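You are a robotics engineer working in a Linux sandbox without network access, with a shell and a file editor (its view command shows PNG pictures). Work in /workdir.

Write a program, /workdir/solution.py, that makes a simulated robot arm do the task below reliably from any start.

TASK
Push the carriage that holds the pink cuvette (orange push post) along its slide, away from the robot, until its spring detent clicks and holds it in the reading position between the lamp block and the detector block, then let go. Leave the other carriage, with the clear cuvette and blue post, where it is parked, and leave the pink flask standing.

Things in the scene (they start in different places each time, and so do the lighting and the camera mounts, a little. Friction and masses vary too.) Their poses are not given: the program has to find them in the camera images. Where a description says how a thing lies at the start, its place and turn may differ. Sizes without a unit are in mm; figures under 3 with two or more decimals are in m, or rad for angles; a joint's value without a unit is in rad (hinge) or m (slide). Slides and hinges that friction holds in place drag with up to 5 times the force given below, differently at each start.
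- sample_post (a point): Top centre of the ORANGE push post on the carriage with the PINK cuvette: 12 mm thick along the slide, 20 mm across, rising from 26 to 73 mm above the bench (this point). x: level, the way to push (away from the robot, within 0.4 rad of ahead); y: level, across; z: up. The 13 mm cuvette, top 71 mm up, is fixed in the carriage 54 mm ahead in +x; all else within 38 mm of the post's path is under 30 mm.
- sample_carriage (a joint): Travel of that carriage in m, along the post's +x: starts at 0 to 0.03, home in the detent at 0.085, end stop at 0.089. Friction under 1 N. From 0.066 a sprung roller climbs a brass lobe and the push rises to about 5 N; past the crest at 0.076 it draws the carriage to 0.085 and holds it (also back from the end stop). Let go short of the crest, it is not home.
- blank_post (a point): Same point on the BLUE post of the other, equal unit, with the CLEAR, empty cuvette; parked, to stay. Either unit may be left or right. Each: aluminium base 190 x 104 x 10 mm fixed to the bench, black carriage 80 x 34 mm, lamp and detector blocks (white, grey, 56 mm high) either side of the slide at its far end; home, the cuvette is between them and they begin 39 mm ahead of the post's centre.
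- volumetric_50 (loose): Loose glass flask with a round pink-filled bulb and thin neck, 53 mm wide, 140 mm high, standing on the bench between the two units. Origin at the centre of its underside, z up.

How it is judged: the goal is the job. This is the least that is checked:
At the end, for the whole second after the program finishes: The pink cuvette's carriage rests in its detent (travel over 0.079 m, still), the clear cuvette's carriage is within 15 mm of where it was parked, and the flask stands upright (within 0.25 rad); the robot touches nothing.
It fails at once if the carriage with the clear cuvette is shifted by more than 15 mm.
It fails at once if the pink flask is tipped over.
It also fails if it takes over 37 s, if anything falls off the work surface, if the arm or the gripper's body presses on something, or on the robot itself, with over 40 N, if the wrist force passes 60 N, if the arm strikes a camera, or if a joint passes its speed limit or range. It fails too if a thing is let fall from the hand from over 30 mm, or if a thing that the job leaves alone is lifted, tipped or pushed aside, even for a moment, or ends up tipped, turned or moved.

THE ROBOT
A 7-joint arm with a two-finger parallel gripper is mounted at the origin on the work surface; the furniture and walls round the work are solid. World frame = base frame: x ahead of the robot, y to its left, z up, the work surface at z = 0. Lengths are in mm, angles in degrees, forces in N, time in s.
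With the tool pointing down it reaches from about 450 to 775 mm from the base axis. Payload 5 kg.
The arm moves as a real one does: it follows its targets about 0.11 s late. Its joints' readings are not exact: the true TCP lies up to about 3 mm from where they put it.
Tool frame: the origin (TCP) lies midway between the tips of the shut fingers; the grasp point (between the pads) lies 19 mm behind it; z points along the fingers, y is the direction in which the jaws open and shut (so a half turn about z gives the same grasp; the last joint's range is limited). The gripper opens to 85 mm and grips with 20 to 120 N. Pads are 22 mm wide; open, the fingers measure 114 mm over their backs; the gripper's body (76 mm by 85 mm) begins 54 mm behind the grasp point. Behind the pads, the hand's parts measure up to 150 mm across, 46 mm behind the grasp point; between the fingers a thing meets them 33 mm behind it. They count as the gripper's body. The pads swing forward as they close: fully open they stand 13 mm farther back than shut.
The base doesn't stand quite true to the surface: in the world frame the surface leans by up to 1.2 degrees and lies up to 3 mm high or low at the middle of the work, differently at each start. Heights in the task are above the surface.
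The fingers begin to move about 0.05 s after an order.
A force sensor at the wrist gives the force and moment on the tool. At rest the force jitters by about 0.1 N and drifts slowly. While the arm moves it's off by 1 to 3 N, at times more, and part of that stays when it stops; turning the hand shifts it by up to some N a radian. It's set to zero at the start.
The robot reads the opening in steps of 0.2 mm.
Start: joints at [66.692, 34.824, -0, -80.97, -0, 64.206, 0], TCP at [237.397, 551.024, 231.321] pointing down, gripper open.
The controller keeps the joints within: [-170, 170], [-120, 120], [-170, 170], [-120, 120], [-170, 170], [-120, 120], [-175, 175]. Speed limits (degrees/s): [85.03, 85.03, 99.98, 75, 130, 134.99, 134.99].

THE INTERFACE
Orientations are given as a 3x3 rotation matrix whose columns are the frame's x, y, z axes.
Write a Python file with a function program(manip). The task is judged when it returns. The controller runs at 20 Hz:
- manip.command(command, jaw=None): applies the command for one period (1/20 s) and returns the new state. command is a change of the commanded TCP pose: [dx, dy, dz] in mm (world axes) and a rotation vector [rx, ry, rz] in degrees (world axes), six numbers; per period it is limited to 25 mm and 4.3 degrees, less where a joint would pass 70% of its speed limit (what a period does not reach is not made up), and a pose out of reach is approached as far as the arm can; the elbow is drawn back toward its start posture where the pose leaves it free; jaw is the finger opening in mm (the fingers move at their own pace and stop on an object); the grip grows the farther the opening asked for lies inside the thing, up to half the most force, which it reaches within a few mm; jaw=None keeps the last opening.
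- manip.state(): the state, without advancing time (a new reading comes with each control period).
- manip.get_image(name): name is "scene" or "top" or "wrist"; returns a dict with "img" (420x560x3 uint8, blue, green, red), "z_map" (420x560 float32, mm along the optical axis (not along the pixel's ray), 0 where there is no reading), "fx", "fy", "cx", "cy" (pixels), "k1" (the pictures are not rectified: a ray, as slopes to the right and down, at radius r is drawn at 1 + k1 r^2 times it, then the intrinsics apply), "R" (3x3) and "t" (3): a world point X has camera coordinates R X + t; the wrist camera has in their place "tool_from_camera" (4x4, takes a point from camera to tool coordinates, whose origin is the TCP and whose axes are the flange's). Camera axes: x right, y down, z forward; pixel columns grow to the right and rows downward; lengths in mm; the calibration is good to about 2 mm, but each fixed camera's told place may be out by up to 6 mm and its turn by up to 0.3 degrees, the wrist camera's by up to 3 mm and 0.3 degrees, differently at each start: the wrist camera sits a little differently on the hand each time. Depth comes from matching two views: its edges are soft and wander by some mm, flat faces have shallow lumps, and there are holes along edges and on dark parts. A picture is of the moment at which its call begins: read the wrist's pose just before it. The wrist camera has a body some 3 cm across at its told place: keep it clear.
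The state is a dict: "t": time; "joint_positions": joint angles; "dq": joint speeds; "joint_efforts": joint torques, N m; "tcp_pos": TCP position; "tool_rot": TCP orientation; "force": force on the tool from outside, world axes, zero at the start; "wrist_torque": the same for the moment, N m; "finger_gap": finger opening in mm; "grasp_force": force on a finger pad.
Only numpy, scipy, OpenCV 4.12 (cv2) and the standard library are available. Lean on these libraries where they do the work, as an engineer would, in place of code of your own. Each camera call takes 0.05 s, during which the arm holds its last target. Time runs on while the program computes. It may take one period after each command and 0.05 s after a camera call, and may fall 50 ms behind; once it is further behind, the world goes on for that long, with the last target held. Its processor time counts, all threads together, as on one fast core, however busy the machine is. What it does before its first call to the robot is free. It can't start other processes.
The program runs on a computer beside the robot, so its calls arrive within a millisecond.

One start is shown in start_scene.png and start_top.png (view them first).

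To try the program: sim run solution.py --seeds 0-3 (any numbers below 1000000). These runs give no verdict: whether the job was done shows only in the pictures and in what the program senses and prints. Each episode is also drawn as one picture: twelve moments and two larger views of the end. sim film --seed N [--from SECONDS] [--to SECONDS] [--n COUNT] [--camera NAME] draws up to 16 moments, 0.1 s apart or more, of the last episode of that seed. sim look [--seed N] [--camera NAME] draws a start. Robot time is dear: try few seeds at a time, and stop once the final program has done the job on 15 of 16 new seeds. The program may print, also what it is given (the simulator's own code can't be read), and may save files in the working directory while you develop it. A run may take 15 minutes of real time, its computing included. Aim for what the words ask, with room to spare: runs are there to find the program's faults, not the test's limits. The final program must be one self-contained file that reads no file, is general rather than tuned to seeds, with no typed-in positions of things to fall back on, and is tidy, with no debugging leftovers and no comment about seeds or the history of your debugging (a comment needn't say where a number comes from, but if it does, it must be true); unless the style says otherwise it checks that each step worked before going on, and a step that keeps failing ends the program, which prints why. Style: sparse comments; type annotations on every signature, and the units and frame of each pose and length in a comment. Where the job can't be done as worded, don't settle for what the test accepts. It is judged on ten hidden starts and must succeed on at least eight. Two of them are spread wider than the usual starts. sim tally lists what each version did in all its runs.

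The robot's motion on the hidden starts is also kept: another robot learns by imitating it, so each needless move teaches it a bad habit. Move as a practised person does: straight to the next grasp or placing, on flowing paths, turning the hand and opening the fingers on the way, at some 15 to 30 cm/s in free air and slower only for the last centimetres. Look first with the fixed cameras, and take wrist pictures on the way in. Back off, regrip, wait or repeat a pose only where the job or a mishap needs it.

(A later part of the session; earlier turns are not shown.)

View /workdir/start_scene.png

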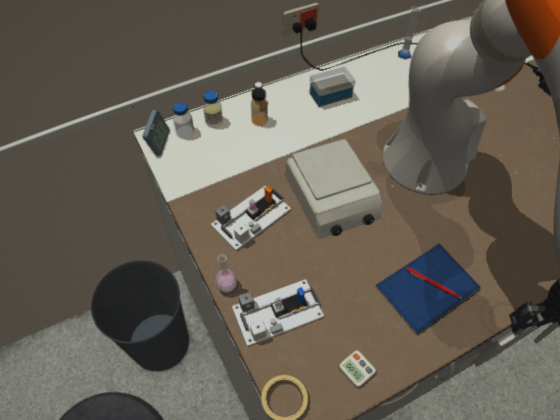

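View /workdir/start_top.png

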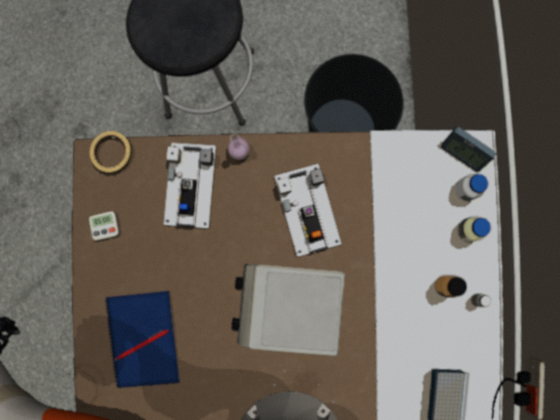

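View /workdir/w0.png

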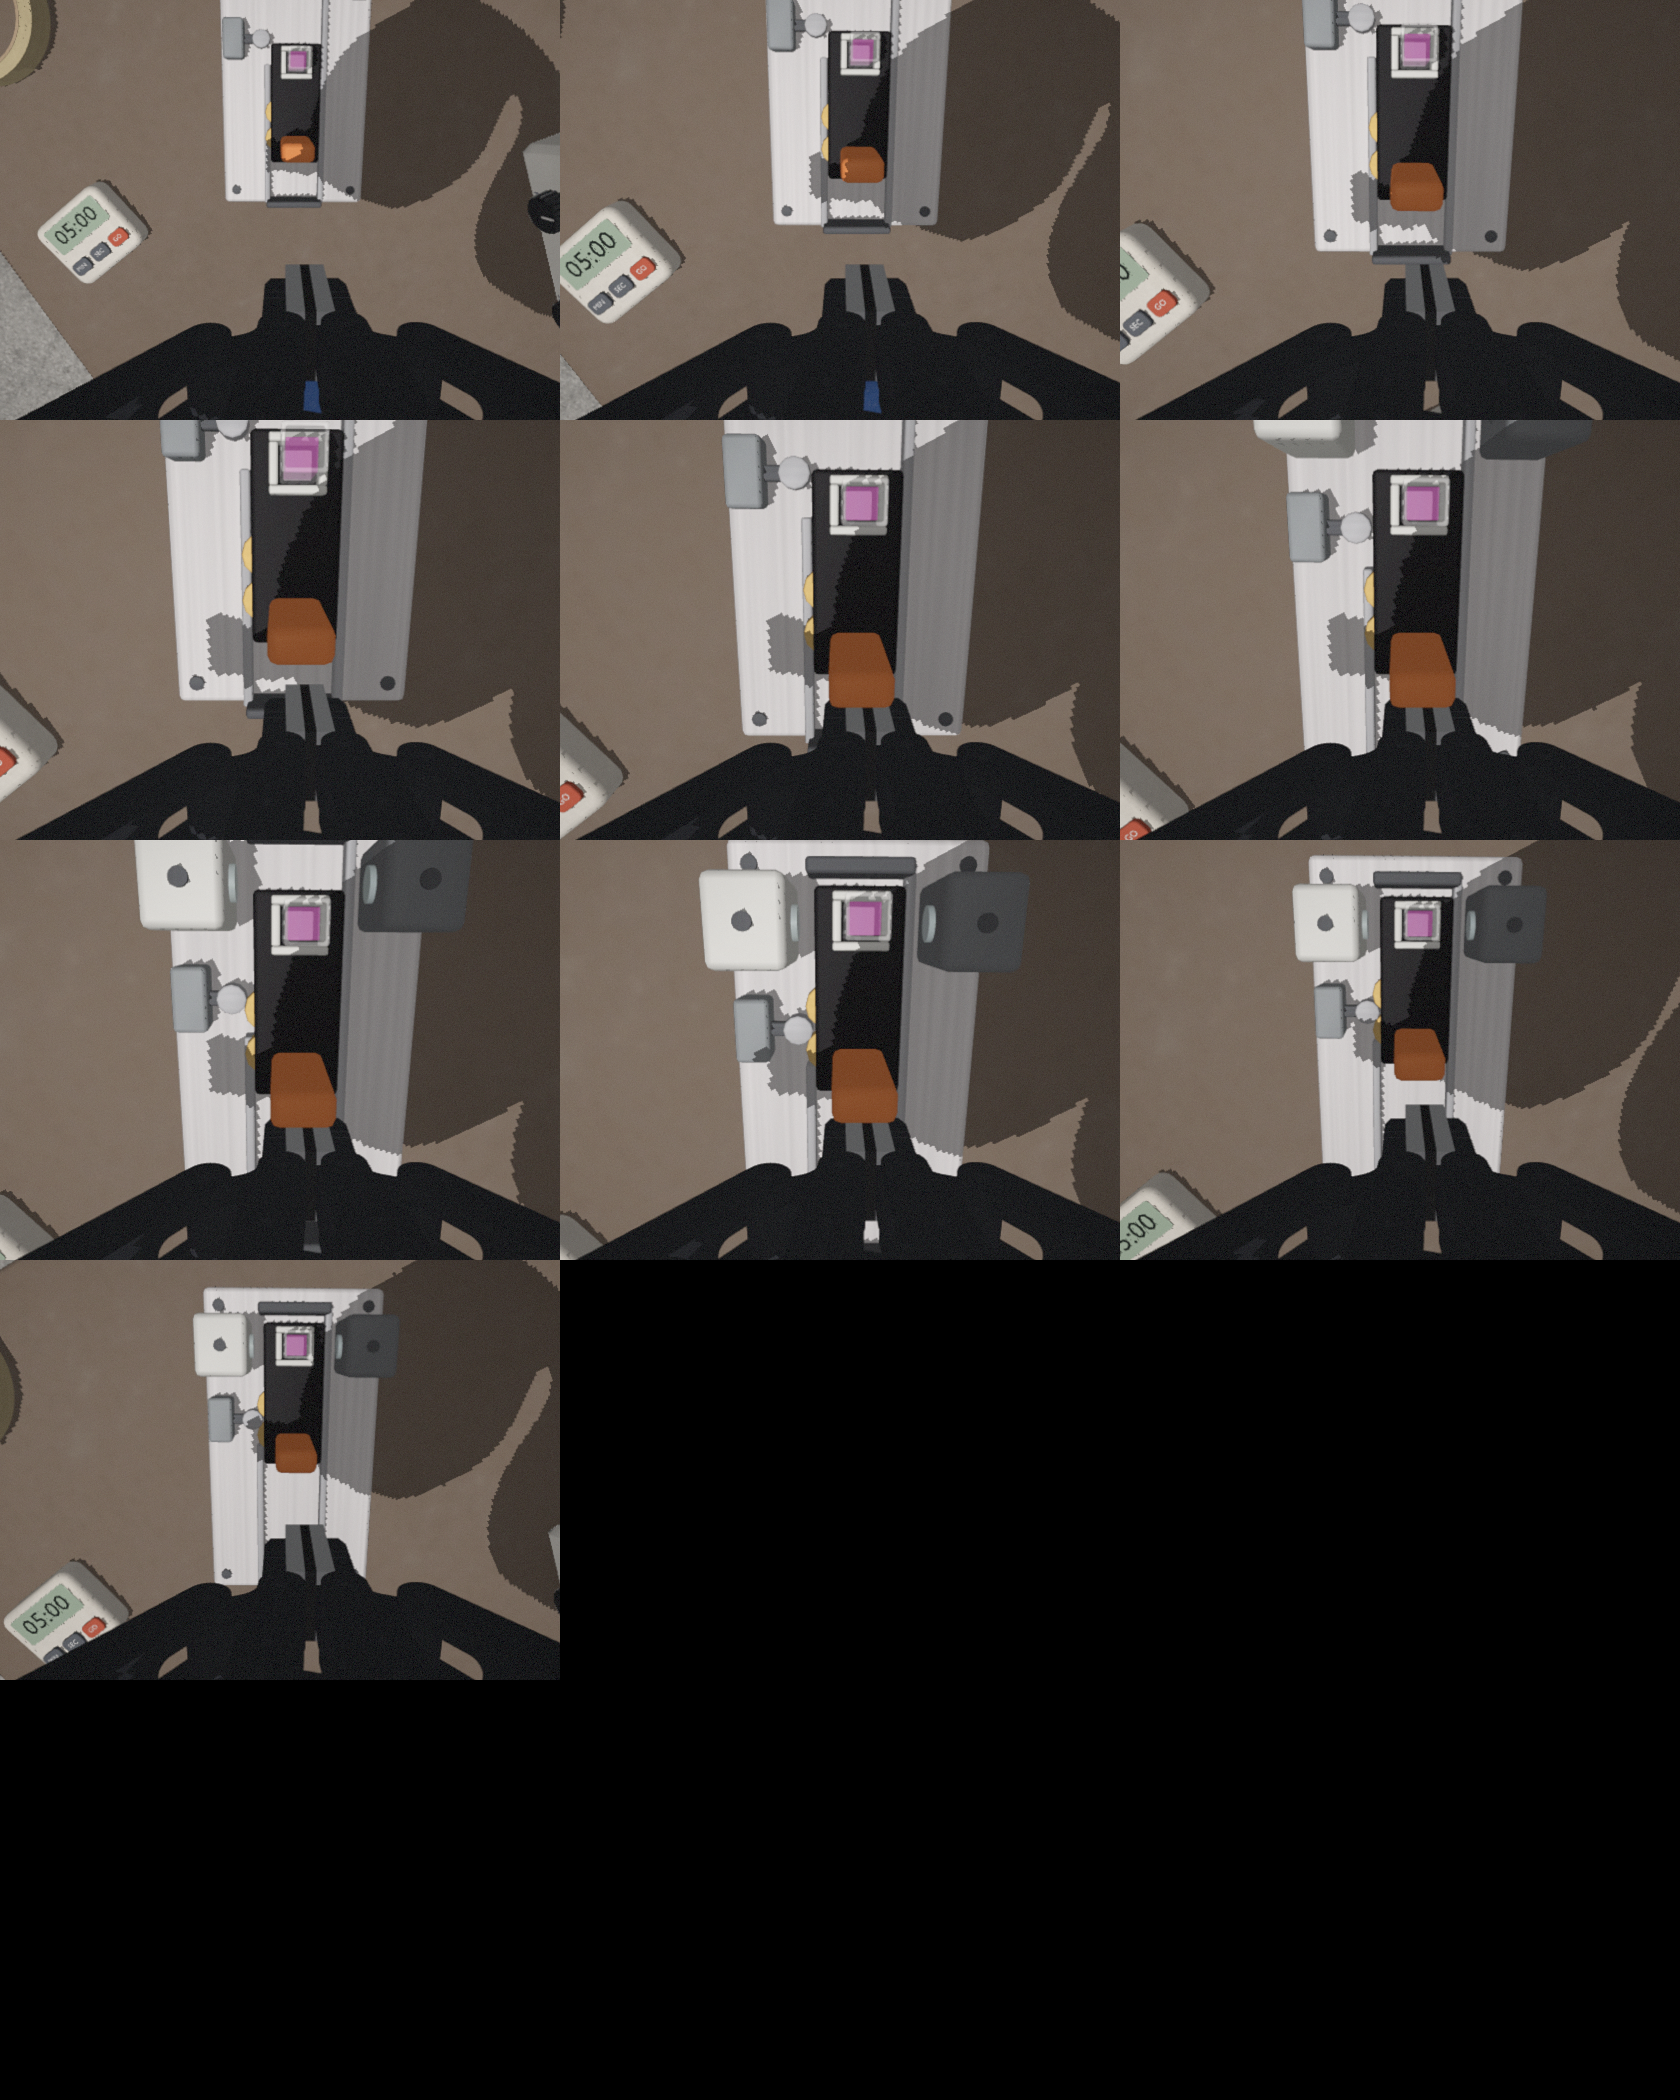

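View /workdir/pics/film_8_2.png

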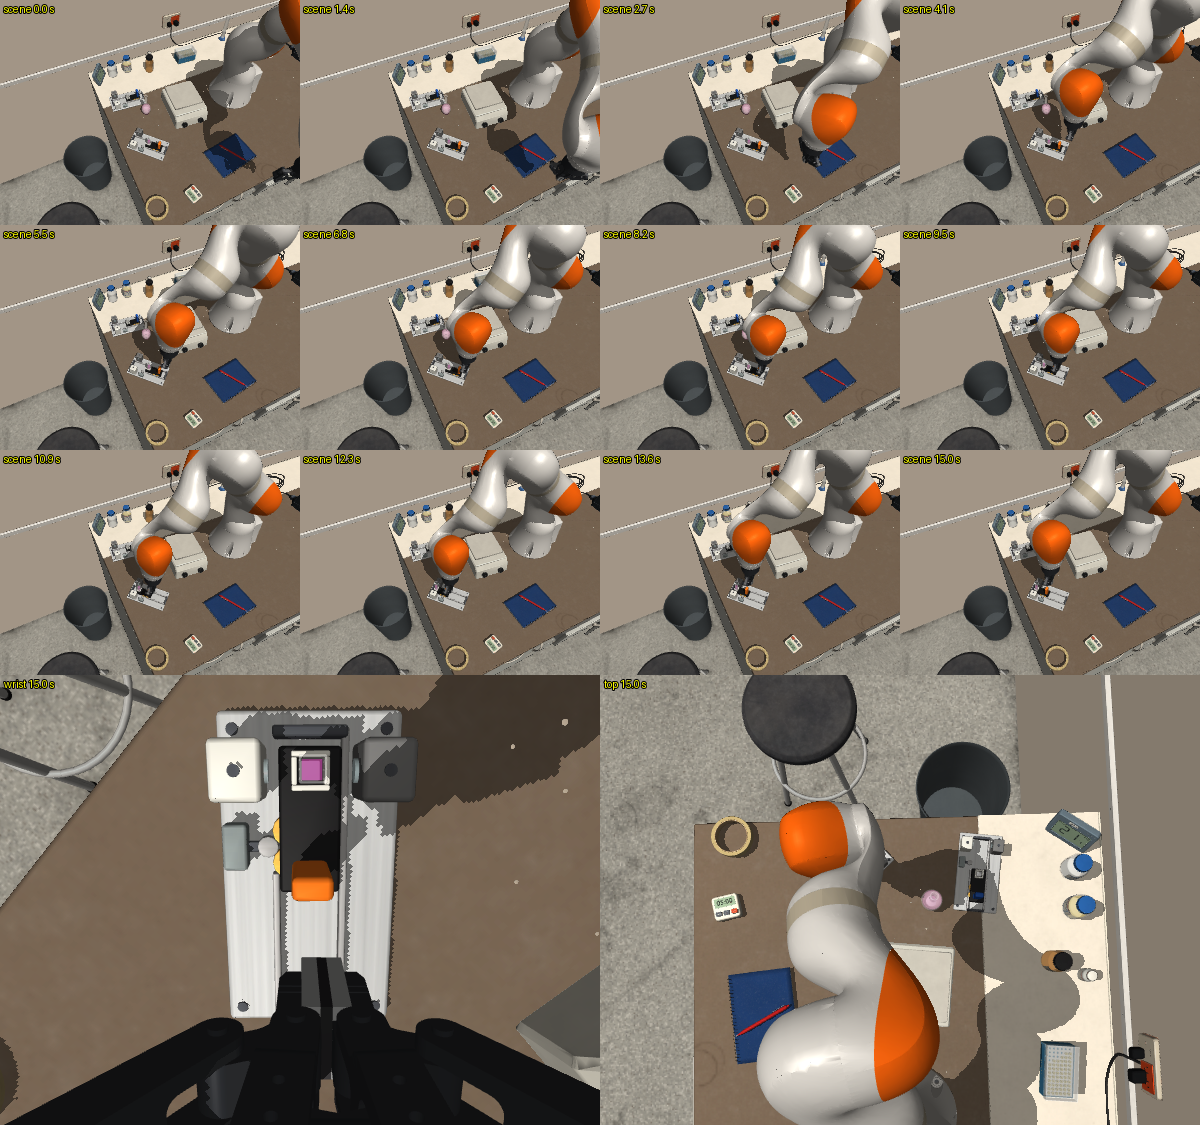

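```bash
cd /workdir; cat > v4.py <<'E'
import pickle,cv2,numpy as np
def world(s,w):
    T=np.eye(4);T[:3,:3]=s['tool_rot'];T[:3,3]=s['tcp_pos'];T=np.linalg.inv(T@w['tool_from_camera']);return dict(w,R=T[:3,:3],t=T[:3,3])
def cloud(c):
    v,u=np.mgrid[:420,:560]
    xd=(u-c['cx'])/c['fx'];yd=(v-c['cy'])/c['fy'];x,y=xd,yd
    for i in range(20):
        s=1+c['k1']*(x*x+y*y);x,y=xd/s,yd/s
    z=c['z_map'];P=np.dstack([x*z,y*z,z])
    return (P-c['t'])@c['R']
if __name__=="__main__":
  rows=[]
  for k,idx in ((0,(0,1,5,6,7,8)),(1,(0,1,6,7,8,9))):
    d=pickle.load(open(f'ex/e{k}.pkl','rb'))
    a=[];b=[]
    for i in idx:
        s,w=d['pics'][i];c=world(s,w);P=cloud(c)
        h=cv2.applyColorMap(np.clip((P[...,2]+10)*2.8,0,255).astype(np.uint8),cv2.COLORMAP_TURBO);h[c['z_map']==0]=0
        a.append(c['img'][:330,130:480]);b.append(h[:330,130:480])
        m=cv2.inRange(cv2.cvtColor(c['img'],cv2.COLOR_BGR2HSV),(7,150,50),(18,255,255))>0
        m&=c['z_map']>0
        print(k,i,m.sum(),np.percentile(P[m][:,2],[20,50,70,90,98]).round(1) if m.any() else None)
    rows+=[np.hstack(a),np.hstack(b)]
  cv2.imwrite('d.png',np.vstack(rows))
E
python3 v4.py
```

View /workdir/d.png

```text
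0 0 808 [64.4 77.2 80.  81.2 81.9]
0 1 1399 [62.8 78.8 80.2 81.  81.6]
0 5 4376 [55.6 76.  79.3 80.2 80.9]
0 6 4355 [55.8 76.2 79.3 80.2 80.8]
0 7 4297 [55.9 76.  79.1 80.  80.6]
0 8 2375 [56.2 76.3 79.3 80.3 80.9]
1 0 774 [55.4 71.7 74.2 75.2 75.9]
1 1 1297 [58.3 73.1 74.4 75.1 75.7]
1 6 4002 [49.7 70.9 73.6 74.5 75.1]
1 7 3974 [49.5 70.6 73.4 74.3 74.9]
1 8 3892 [50.9 71.1 73.5 74.3 74.9]
1 9 2175 [52.2 71.  73.5 74.3 75. ]
```

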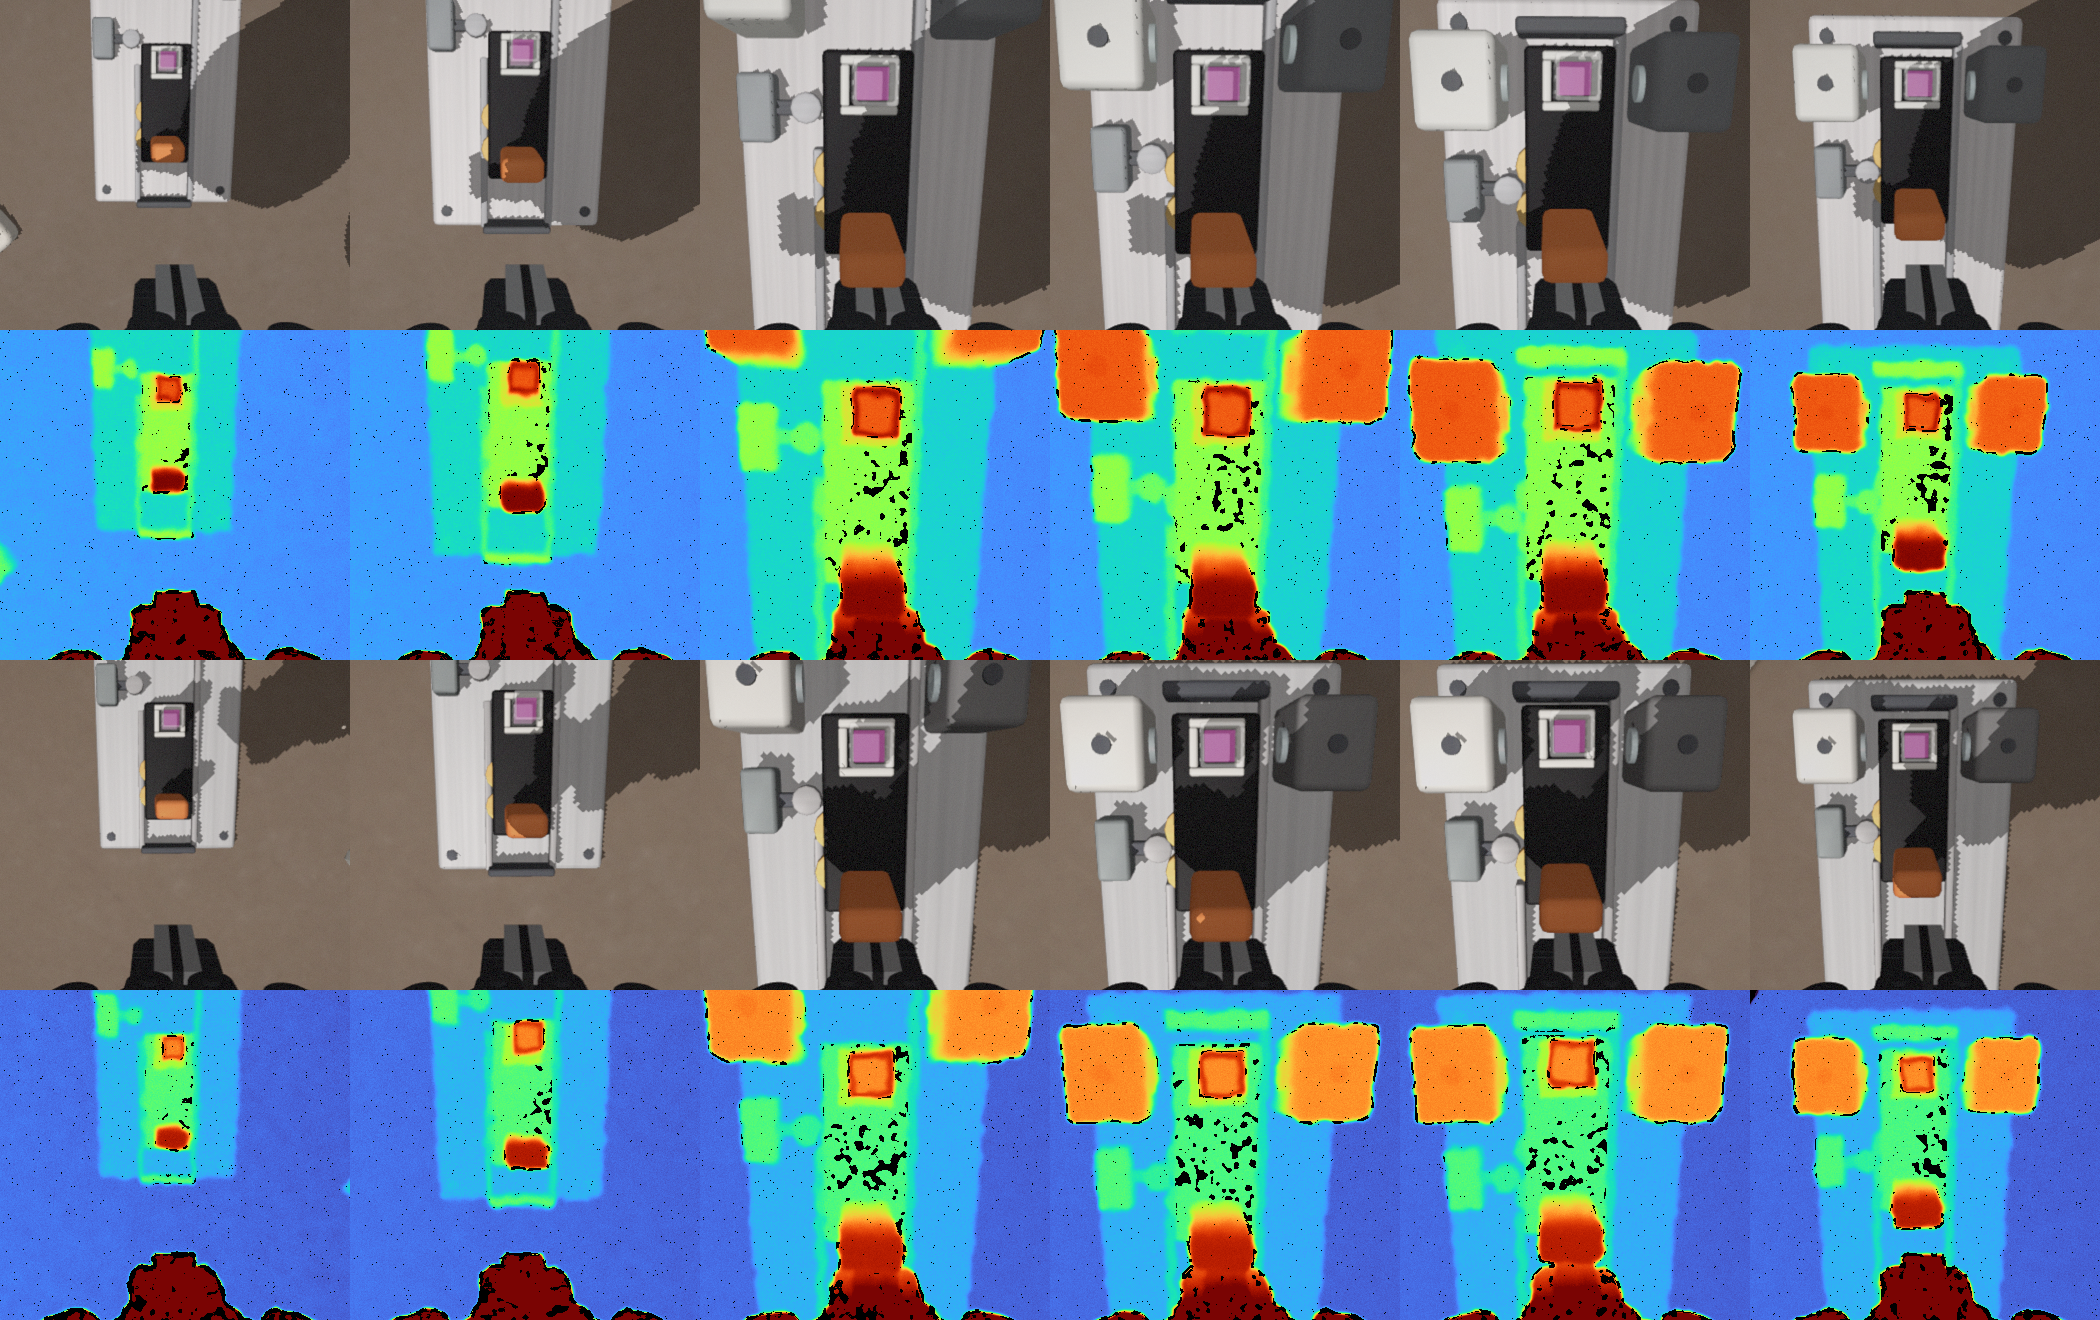

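```bash
cd /workdir; cat > solution.py <<'E'
"""Push the pink cuvette's carriage into its detent with the shut fingertips.

Lengths are in mm, times in s, forces in N and angles in rad. Points and
directions are in the world (robot base) frame unless a comment says otherwise.
"""
from dataclasses import dataclass
from typing import Any

import cv2
import numpy as np
from scipy.interpolate import BPoly
from scipy.spatial.transform import Rotation, Slerp

Array = np.ndarray
Picture = dict[str, Any]
UP = np.array([0.0, 0.0, 1.0])

# The unit: mm along the slide from the post's centre, or mm above the bench.
POST_HEIGHT = 73.0
BLOCK_HEIGHT = 56.0
CUVETTE_AHEAD = 54.0
BLOCKS_AHEAD_AT_HOME = 39.0
FULL_TRAVEL = 85.0
BLOCK_BAND = (26.0, 46.0)  # mm to either side of the slide's centre line

# OpenCV HSV bounds.
ORANGE_FAR = ((7, 160, 60), (20, 255, 255))
ORANGE_NEAR = ((5, 110, 35), (22, 255, 255))
PINK = ((135, 45, 45), (174, 255, 255))

# The TCP's place, in mm.
HOVER_HEIGHT = 180.0  # world z; clears the flask
STAND_OFF = 28.0  # behind the post's centre on the way down
CONTACT = 17.0  # behind the post's centre while pushing: half a pad plus half the post
PUSH_DEPTH = 19.0  # below the post's top
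BEND = 9.0  # size of the curve from descent into push
LOOK_BEFORE_HOME = 24.0  # the blocks are in view and the roller is not yet on its lobe
LEFT_TO_DETENT = 1.5  # the spring does this last part of the travel
HOME_TOLERANCE = 3.0
INNER_REACH = 435.0  # least distance of the wrist from the base axis
WRIST_TO_TCP = 300.0

PERIOD = 0.05
ACCELERATION = 500.0  # mm/s^2
FREE_SPEED, DESCENT_SPEED, SLIDE_SPEED = 280.0, 160.0, 70.0  # mm/s
TOUCH_SPEED, DETENT_SPEED = 45.0, 28.0  # mm/s
BUMP_FORCE, PUSH_FORCE = 15.0, 25.0
ATTEMPTS = 3


class StepFailed(Exception):
    """A step did not work and the job cannot go on."""


@dataclass
class Slide:
    post: Array  # top centre of the orange post, world, mm
    ahead: Array  # level unit vector of the push, world
    to_go: float  # travel left to the detent, mm


def unit(vector: Array) -> Array:
    return vector / np.linalg.norm(vector)


def level(vector: Array) -> Array:
    return vector * (1.0, 1.0, 0.0)


def take_picture(manip: Any, name: str) -> Picture:
    """Adds HSV colours and the camera's pose in the world: "axes" and "origin" (mm)."""
    state = manip.state()
    picture = dict(manip.get_image(name))
    if name == "wrist":
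        mount = picture["tool_from_camera"]
        picture["axes"] = state["tool_rot"] @ mount[:3, :3]
        picture["origin"] = state["tool_rot"] @ mount[:3, 3] + state["tcp_pos"]
        picture["tcp"] = state["tcp_pos"]
    else:
        picture["axes"] = picture["R"].T
        picture["origin"] = -picture["R"].T @ picture["t"]
    picture["hsv"] = cv2.cvtColor(picture["img"], cv2.COLOR_BGR2HSV)
    return picture


def rays(picture: Picture, pixels: Array) -> Array:
    """World rays through (column, row) pixels, of unit length along the optical axis."""
    if len(pixels) == 0:
        return np.empty((0, 3))
    matrix = np.array([[picture["fx"], 0, picture["cx"]], [0, picture["fy"], picture["cy"]], [0, 0, 1]])
    slopes = cv2.undistortPoints(pixels.astype(float).reshape(-1, 1, 2), matrix,
                                 np.array([picture["k1"], 0, 0, 0]))[:, 0]
    return np.column_stack([slopes, np.ones(len(slopes))]) @ picture["axes"].T


def points(picture: Picture, mask: Array) -> Array:
    """World points (mm) of the masked pixels that have a depth."""
    rows, columns = np.nonzero((mask > 0) & (picture["z_map"] > 0))
    depth = picture["z_map"][rows, columns, None]
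    return picture["origin"] + depth * rays(picture, np.column_stack([columns, rows]))


def coarse_cloud(picture: Picture) -> Array:
    """World points (mm) of every second row and column."""
    mask = np.zeros(picture["z_map"].shape, bool)
    mask[::2, ::2] = True
    return points(picture, mask)


def spots(picture: Picture, colour: tuple, least_pixels: int, height: float) -> Array:
    """Centres (world, mm) of the small patches of a colour, taken to lie at world z = height."""
    _, _, stats, centres = cv2.connectedComponentsWithStats(cv2.inRange(picture["hsv"], *colour))
    area = stats[:, cv2.CC_STAT_AREA]
    sight = rays(picture, centres[(area >= least_pixels) & (area < 150)])
    return picture["origin"] + sight * (height - picture["origin"][2]) / sight[:, 2:]


def beside_slide(cloud: Array, post: Array, ahead: Array) -> list[Array]:
    """The points in the strips that hold the two blocks, in the post's frame (mm)."""
    local = (cloud - post) @ np.column_stack([ahead, np.cross(UP, ahead), UP])
    local = local[(local[:, 0] > 20) & (local[:, 0] < CUVETTE_AHEAD + FULL_TRAVEL + 25)]
    inner, outer = BLOCK_BAND
    return [local[(side * local[:, 1] > inner) & (side * local[:, 1] < outer)] for side in (1, -1)]


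def find_slide(picture: Picture) -> Slide | None:
    """In a fixed camera: an orange spot, a pink one at the cuvette's distance, two blocks beyond."""
    cloud = coarse_cloud(picture)
    pairs = [(abs(np.linalg.norm(level(cuvette - post)) - CUVETTE_AHEAD), post, cuvette)
             for post in spots(picture, ORANGE_FAR, 12, POST_HEIGHT - 10)
             for cuvette in spots(picture, PINK, 6, BLOCK_HEIGHT)]
    for misfit, post, cuvette in sorted(pairs, key=lambda pair: pair[0]):
        if misfit > 12:
            break
        post, ahead = level(post) + POST_HEIGHT * UP, unit(level(cuvette - post))
        strips = beside_slide(cloud, post, ahead)
        if min(map(len, strips)) < 20:
            continue
        base = np.percentile(np.vstack(strips)[:, 2], 25)
        blocks = [strip[strip[:, 2] > base + 25, 0] for strip in strips]
        if abs(base + POST_HEIGHT) < 40 and min(map(len, blocks)) >= 4:
            to_go = np.mean([np.median(block) for block in blocks]) - CUVETTE_AHEAD
            return Slide(post, ahead, float(min(to_go, FULL_TRAVEL)))
    return None


def measure_post(picture: Picture, expected: Array) -> Array | None:
    """In the wrist camera: top centre (world, mm) of the orange post near the expected point."""
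    orange = points(picture, cv2.inRange(picture["hsv"], *ORANGE_NEAR))
    orange = orange[np.all(np.abs(orange - expected) < (45, 45, 25), axis=1)]
    if len(orange) < 150:
        return None
    top = np.percentile(orange[:, 2], 85)
    return level(orange[orange[:, 2] > top - 3].mean(axis=0)) + top * UP


def measure_direction(picture: Picture, post: Array) -> Array | None:
    """In the wrist camera: level unit vector (world) from the post to the pink cuvette."""
    pink = points(picture, cv2.inRange(picture["hsv"], *PINK)) - post
    pink = pink[(np.abs(np.hypot(pink[:, 0], pink[:, 1]) - CUVETTE_AHEAD) < 10) & (pink[:, 2] > -25)]
    return unit(level(np.median(pink, axis=0))) if len(pink) >= 60 else None


def measure_to_go(picture: Picture, post: Array, ahead: Array) -> float | None:
    """In the wrist camera: travel left (mm), from the near edges of the blocks' tops."""
    tops = [strip[np.abs(strip[:, 2] + POST_HEIGHT - BLOCK_HEIGHT) < 4, 0]
            for strip in beside_slide(coarse_cloud(picture), post, ahead)]
    edges = [np.percentile(top, 1) for top in tops if len(top) >= 60]
    return float(np.mean(edges)) - BLOCKS_AHEAD_AT_HOME if edges else None


def bezier(*controls: Array) -> Array:
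    return BPoly(np.array(controls)[:, None, :], [0, 1])(np.linspace(0, 1, 120))


def swing(start: Array, goal: Array) -> Array:
    """Path (world, mm) round the base, at the start's height, that comes down onto the goal."""
    first, last = (np.array([np.hypot(p[0], p[1]), np.arctan2(p[1], p[0]), p[2]]) for p in (start, goal))
    radius, bearing, height = bezier(first, level(last) + first[2] * UP, last).T
    return np.column_stack([radius * np.cos(bearing), radius * np.sin(bearing), height])


def pushing_orientation(slide: Slide) -> Rotation:
    """Fingers down, camera ahead; leaning outward where the post is too near for an upright hand."""
    upright = Rotation.from_matrix(np.column_stack([slide.ahead, np.cross(slide.ahead, UP), -UP]))
    nearest = level(slide.post - STAND_OFF * slide.ahead)
    lean = np.arcsin(max(0.0, INNER_REACH - np.linalg.norm(nearest)) / WRIST_TO_TCP)
    return Rotation.from_rotvec(lean * np.cross(UP, unit(nearest))) * upright


class Arm:
    """Follows paths with the fingers shut, carrying its speed from one path into the next."""

    def __init__(self, manip: Any) -> None:
        state = manip.state()
        self.manip = manip
        self.position = np.array(state["tcp_pos"])  # commanded TCP, world, mm
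        self.orientation = Rotation.from_matrix(state["tool_rot"])  # commanded, world
        self.speed = 0.0  # mm/s

    def step(self, position: Array, orientation: Rotation) -> dict[str, Any]:
        turn = (orientation * self.orientation.inv()).as_rotvec(degrees=True)
        state = self.manip.command([*(position - self.position), *turn], jaw=0.0)
        self.position, self.orientation = position, orientation
        return state

    def follow(self, legs: list[tuple[Array, float]], end_speed: float, force_limit: float,
               orientation: Rotation | None = None) -> bool:
        """Legs are (world points in mm, top speed in mm/s). False if stopped by a force."""
        path = np.vstack([self.position] + [leg[1:] for leg, _ in legs])
        limit = np.concatenate([[self.speed]] + [np.full(len(leg) - 1, top) for leg, top in legs])
        limit[-1] = end_speed
        distance, times = time_path(path, limit)
        count = max(1, round(times[-1] / PERIOD))
        moments = np.linspace(0, times[-1], count + 1)[1:]
        targets = np.column_stack([np.interp(moments, times, axis) for axis in path.T])
        share = np.minimum(np.interp(moments, times, distance) / (0.97 * distance[-1]), 1.0)
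        final = self.orientation if orientation is None else orientation
        turns = Slerp([0, 1], Rotation.concatenate([self.orientation, final]))(share)

        for target, turn in zip(targets, turns):
            state = self.step(target, turn)
            if np.linalg.norm(state["force"]) > force_limit:
                self.step(np.array(state["tcp_pos"]), turn)
                self.speed = 0.0
                return False
        self.speed = end_speed
        return True


def time_path(path: Array, limit: Array) -> tuple[Array, Array]:
    """Distance (mm) and time (s) at each point, within the speed and acceleration limits."""
    chords = np.diff(path, axis=0)
    lengths = np.maximum(np.linalg.norm(chords, axis=1), 1e-6)
    distance = np.concatenate([[0.0], np.cumsum(lengths)])
    turning = np.linalg.norm(np.diff(chords / lengths[:, None], axis=0), axis=1)
    curvature = np.pad(2 * turning / (lengths[1:] + lengths[:-1]), 1)
    squared = np.minimum(limit ** 2, ACCELERATION / np.maximum(curvature, 1e-6))
    gain = 2 * ACCELERATION * distance
    squared = np.minimum.accumulate(squared - gain) + gain
    squared = np.minimum.accumulate((squared + gain)[::-1])[::-1] - gain
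    speed = np.sqrt(np.maximum(squared, 1.0))
    return distance, np.concatenate([[0.0], np.cumsum(2 * lengths / (speed[1:] + speed[:-1]))])


def locate(manip: Any) -> Slide:
    for name in ("top", "scene") * 2:
        slide = find_slide(take_picture(manip, name))
        if slide is not None:
            return slide
    raise StepFailed("the fixed cameras show no unit with an orange post and a pink cuvette")


def look_closely(manip: Any, expected: Slide, need_blocks: bool) -> Slide:
    """The slide as the wrist camera sees it; without need_blocks the expected travel is kept."""
    for _ in range(ATTEMPTS):
        picture = take_picture(manip, "wrist")
        post = measure_post(picture, expected.post)
        ahead = None if post is None else measure_direction(picture, post)
        if ahead is None:
            continue
        to_go = measure_to_go(picture, post, ahead) if need_blocks else expected.to_go
        if to_go is not None:
            return Slide(post, ahead, to_go)
    raise StepFailed("the wrist camera does not show the post, cuvette and blocks where expected")


def approach(arm: Arm, slide: Slide) -> None:
    hover = level(slide.post - STAND_OFF * slide.ahead) + HOVER_HEIGHT * UP
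    legs = [(swing(arm.position, hover), FREE_SPEED)]
    if not arm.follow(legs, DESCENT_SPEED, BUMP_FORCE, pushing_orientation(slide)):
        raise StepFailed("the hand met something on its way to the post")


def descend(arm: Arm, slide: Slide) -> None:
    """Comes down behind the post and curves into the line of the push."""
    corner = slide.post - STAND_OFF * slide.ahead - PUSH_DEPTH * UP
    above = corner + BEND * UP
    drop = (arm.position[2] - above[2]) * UP
    legs = [(bezier(arm.position, arm.position - 0.25 * drop, above + 0.6 * drop, above), DESCENT_SPEED),
            (bezier(above, corner, corner + BEND * slide.ahead), TOUCH_SPEED)]
    if not arm.follow(legs, TOUCH_SPEED, BUMP_FORCE, pushing_orientation(slide)):
        withdraw(arm, slide)
        raise StepFailed("the hand met something on its way down behind the post")


def push(arm: Arm, slide: Slide) -> None:
    """Slides the carriage to the lobe, measures the travel left and eases it over the crest."""
    touch = slide.post - CONTACT * slide.ahead - PUSH_DEPTH * UP
    goal = touch + (slide.to_go - LEFT_TO_DETENT) * slide.ahead
    free_run = slide.to_go - LOOK_BEFORE_HOME
    if free_run > 10:
        moving, look = touch + 5 * slide.ahead, touch + free_run * slide.ahead
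        legs = [(bezier(arm.position, moving), TOUCH_SPEED), (bezier(moving, look), SLIDE_SPEED)]
        if not arm.follow(legs, DETENT_SPEED, PUSH_FORCE):
            return
        picture = take_picture(arm.manip, "wrist")
        post = measure_post(picture, slide.post + free_run * slide.ahead)
        to_go = None if post is None else measure_to_go(picture, post, slide.ahead)
        if to_go is not None:
            lag = (look - picture["tcp"]) @ slide.ahead
            goal = look + (to_go - LEFT_TO_DETENT - lag) * slide.ahead
    arm.follow([(bezier(arm.position, goal), DETENT_SPEED)], 0.0, PUSH_FORCE)


def withdraw(arm: Arm, slide: Slide) -> None:
    """Backs off the post and rises clear of it."""
    back = arm.position - 12 * slide.ahead
    arm.follow([(bezier(arm.position, back, back + 60 * UP), DESCENT_SPEED)], 0.0, np.inf)


def seat_carriage(manip: Any) -> None:
    slide = locate(manip)
    arm = Arm(manip)
    approach(arm, slide)
    slide = look_closely(manip, slide, need_blocks=False)
    for _ in range(ATTEMPTS):
        descend(arm, slide)
        push(arm, slide)
        pushed_to = arm.position + CONTACT * slide.ahead + PUSH_DEPTH * UP
        withdraw(arm, slide)
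        slide = look_closely(manip, Slide(pushed_to, slide.ahead, 0.0), need_blocks=True)
        if abs(slide.to_go) < HOME_TOLERANCE:
            print(f"Done: released, the carriage rests {slide.to_go:+.1f} mm from the reading position.")
            return
        if slide.to_go < 0:
            raise StepFailed(f"the carriage stays {-slide.to_go:.1f} mm beyond its detent")
        print(f"The carriage is {slide.to_go:.1f} mm short of its detent.")
    raise StepFailed(f"the carriage is not in its detent after {ATTEMPTS} pushes")


def program(manip: Any) -> None:
    try:
        seat_carriage(manip)
    except StepFailed as reason:
        print(f"Stopped: {reason}.")
E
cat > t.py <<'E'
import pickle,glob,time,numpy as np,solution as S
class M:
    def __init__(s,st,p):s.s,s.p=st,p
    def state(s):return s.s
    def get_image(s,n):return s.p
hd=lambda a:round(float(np.degrees(np.arctan2(a[1],a[0]))),1)
for f in sorted(glob.glob('data/*.pkl')):
    d=pickle.load(open(f,'rb'))
    for n in('top','scene'):
        t=time.time();s=S.find_slide(S.take_picture(M(d['state'],d[n]),n));t=time.time()-t
        print(f,n,s and (s.post.round(),hd(s.ahead),round(s.to_go,1)),round(t,3))
for k in (0,1):
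    d=pickle.load(open(f'ex/e{k}.pkl','rb'));s=S.find_slide(S.take_picture(M(None,d['top']),'top'));print(s,hd(s.ahead))
    u=s.ahead;v=np.cross(S.UP,u);e=s.post
    for st,w in d['pics']:
        t=time.time();p=S.take_picture(M(st,w),'wrist');po=S.measure_post(p,e);a=S.measure_direction(p,po);g=S.measure_to_go(p,po,a);t=time.time()-t;e=po
        print(po.round(1),'along',((po-s.post)@u).round(1),'lat',((po-s.post)@v).round(1),'tcp',((po-st['tcp_pos'])@u).round(1),hd(a),g,round(t,3))
E
python3 t.py
```

```text
data/g0_15657.pkl top (array([ 395., -206.,   73.]), 16.9, 81.8) 0.043
data/g0_15657.pkl scene (array([ 406., -188.,   73.]), 13.6, 78.0) 0.036
data/g1_15916.pkl top (array([ 422., -283.,   73.]), 38.3, 82.4) 0.033
data/g1_15916.pkl scene (array([ 439., -274.,   73.]), 37.3, 68.1) 0.033
data/g2_16033.pkl top (array([543., 156.,  73.]), -46.8, 65.2) 0.025
data/g2_16033.pkl scene (array([544., 170.,  73.]), -49.8, 66.4) 0.022
data/g3_16492.pkl top (array([496., 243.,  73.]), -26.8, 57.1) 0.03
data/g3_16492.pkl scene (array([487., 248.,  73.]), -30.5, 58.0) 0.036
data/g4_30977.pkl top (array([ 509., -257.,   73.]), 3.5, 53.5) 0.03
data/g4_30977.pkl scene (array([ 522., -246.,   73.]), -2.0, 49.2) 0.035
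data/g5_31959.pkl top (array([468., 279.,  73.]), 0.7, 68.2) 0.029
data/g5_31959.pkl scene (array([470., 280.,  73.]), -1.8, 69.2) 0.027
Slide(post=array([495.84032093, 243.01603952,  73.        ]), ahead=array([ 0.89249071, -0.45106577, -0.        ]), to_go=57.11805506168173) -26.8
[494.8 240.9  81. ] along 0.0 lat -2.4 tcp 35.0 -27.4 None 0.032
[494.5 240.8  80.9] along -0.1 lat -2.6 tcp 34.9 -27.2 None 0.03
[494.3 240.7  80.7] along -0.3 lat -2.7 tcp 32.1 -27.1 None 0.036
[494.  240.5  80.5] along -0.6 lat -3.1 tcp 31.8 -26.8 None 0.029
[497.6 238.6  80.2] along 3.5 lat -3.2 tcp 18.0 -27.1 None 0.033
[515.2 229.1  80.1] along 23.5 lat -3.7 tcp 18.1 -27.0 31.83092361928155 0.033
[532.8 219.9  80. ] along 43.4 lat -3.9 tcp 18.1 -27.0 12.82855092490388 0.036
[545.1 213.6  79.9] along 57.2 lat -4.0 tcp 19.5 -27.1 -0.9095037421395489 0.034
[545.  213.7  80.1] along 57.1 lat -4.0 tcp 19.4 -27.2 0.07959540504291596 0.028
[545.1 214.   80.5] along 57.0 lat -3.7 tcp 19.4 -27.5 0.7079785110728949 0.023
Slide(post=array([543.17503419, 155.72347758,  73.        ]), ahead=array([ 0.68490752, -0.72863001, -0.        ]), to_go=65.23501268436164) -46.8
[540.2 151.4  75. ] along 1.1 lat -5.2 tcp 35.8 -47.1 None 0.026
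[540.4 151.8  75. ] along 0.9 lat -4.8 tcp 35.7 -47.1 None 0.027
[540.6 152.   74.9] along 1.0 lat -4.4 tcp 31.0 -47.3 None 0.027
[540.1 151.8  74.9] along 0.8 lat -5.0 tcp 30.8 -46.6 None 0.028
[542.9 148.5  74.7] along 5.1 lat -5.1 tcp 17.2 -46.6 None 0.029
[556.5 133.8  74.6] along 25.1 lat -5.3 tcp 17.3 -46.5 None 0.031
[570.  119.   74.4] along 45.1 lat -5.6 tcp 17.3 -46.4 20.309593001262215 0.029
[583.6 104.1  74.2] along 65.3 lat -5.9 tcp 17.3 -46.4 0.7933063771378599 0.03
[586.1 102.   74.2] along 68.5 lat -5.6 tcp 20.4 -46.7 -2.32380959143255 0.03
[584.7 103.3  74.2] along 66.6 lat -5.7 tcp 18.6 -46.8 0.16817509553482068 0.029
[585.2 103.7  74.2] along 66.7 lat -5.0 tcp 18.6 -47.6 0.16697376638050798 0.028
```

```bash
cd /workdir; sed -i 's/^LEFT_TO_DETENT = 1.5 /LEFT_TO_DETENT = 0.5 /' solution.py
python3 -c "
import pickle,glob
for f in sorted(glob.glob('data/*')):print(f,pickle.load(open(f,'rb'))['top']['t'])"
mkdir -p rec; cat > tail.txt <<'E'

_program = program
def program(m):
    import pickle
    log=[];pics=[]
    class W:
        def state(s): return m.state()
        def command(s,c,jaw=None):
            r=m.command(c,jaw=jaw);log.append((c,r));return r
        def get_image(s,n):
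            st=m.state();r=m.get_image(n);pics.append((n,st,r));return r
    _program(W())
    n=f"rec/r{abs(pics[0][2]['t'][1]):.3f}.pkl";print(n)
    pickle.dump((log,pics),open(n,'wb'))
E
cat solution.py tail.txt > dev.py; sim run dev.py --seeds 1-4
```

```text
data/g0_15657.pkl [   4.70963212  504.39216773 1356.98221926]
data/g1_15916.pkl [   3.21253757  492.26999423 1357.93950053]
data/g2_16033.pkl [  14.32018175  509.31613259 1366.28200861]
data/g3_16492.pkl [  10.06960026  525.76623773 1344.4814102 ]
data/g4_30977.pkl [   5.89241073  514.77034512 1361.00867006]
data/g5_31959.pkl [   6.48140067  530.29655422 1341.35207837]
seed 1: ran (9.2 s)
  peaks (forces smoothed over 0.04 s; joint_speed as a share of its limit): {'wrist_N': 8.27, 'joint_speed': 0.34}
  printed:
    Done: released, the carriage rests +0.6 mm from the reading position.
    rec/r492.270.pkl
seed 2: ran (7.1 s)
  peaks (forces smoothed over 0.04 s; joint_speed as a share of its limit): {'wrist_N': 9.53, 'joint_speed': 0.24}
  printed:
    Done: released, the carriage rests +2.2 mm from the reading position.
    rec/r509.316.pkl
seed 3: ran (8.8 s)
  peaks (forces smoothed over 0.04 s; joint_speed as a share of its limit): {'wrist_N': 11.98, 'joint_speed': 0.33}
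  printed:
    Done: released, the carriage rests +1.1 mm from the reading position.
    rec/r504.392.pkl
seed 4: ran (6.65 s)
  peaks (forces smoothed over 0.04 s; joint_speed as a share of its limit): {'wrist_N': 11.06, 'joint_speed': 0.23}
  printed:
    Done: released, the carriage rests +2.2 mm from the reading position.
    rec/r530.297.pkl
seed 1 drawn, picture: /workdir/pics/film_12_1.png
seed 2 drawn, picture: /workdir/pics/film_12_2.png
seed 3 drawn, picture: /workdir/pics/film_12_3.png
seed 4 drawn, picture: /workdir/pics/film_12_4.png
4 run
```

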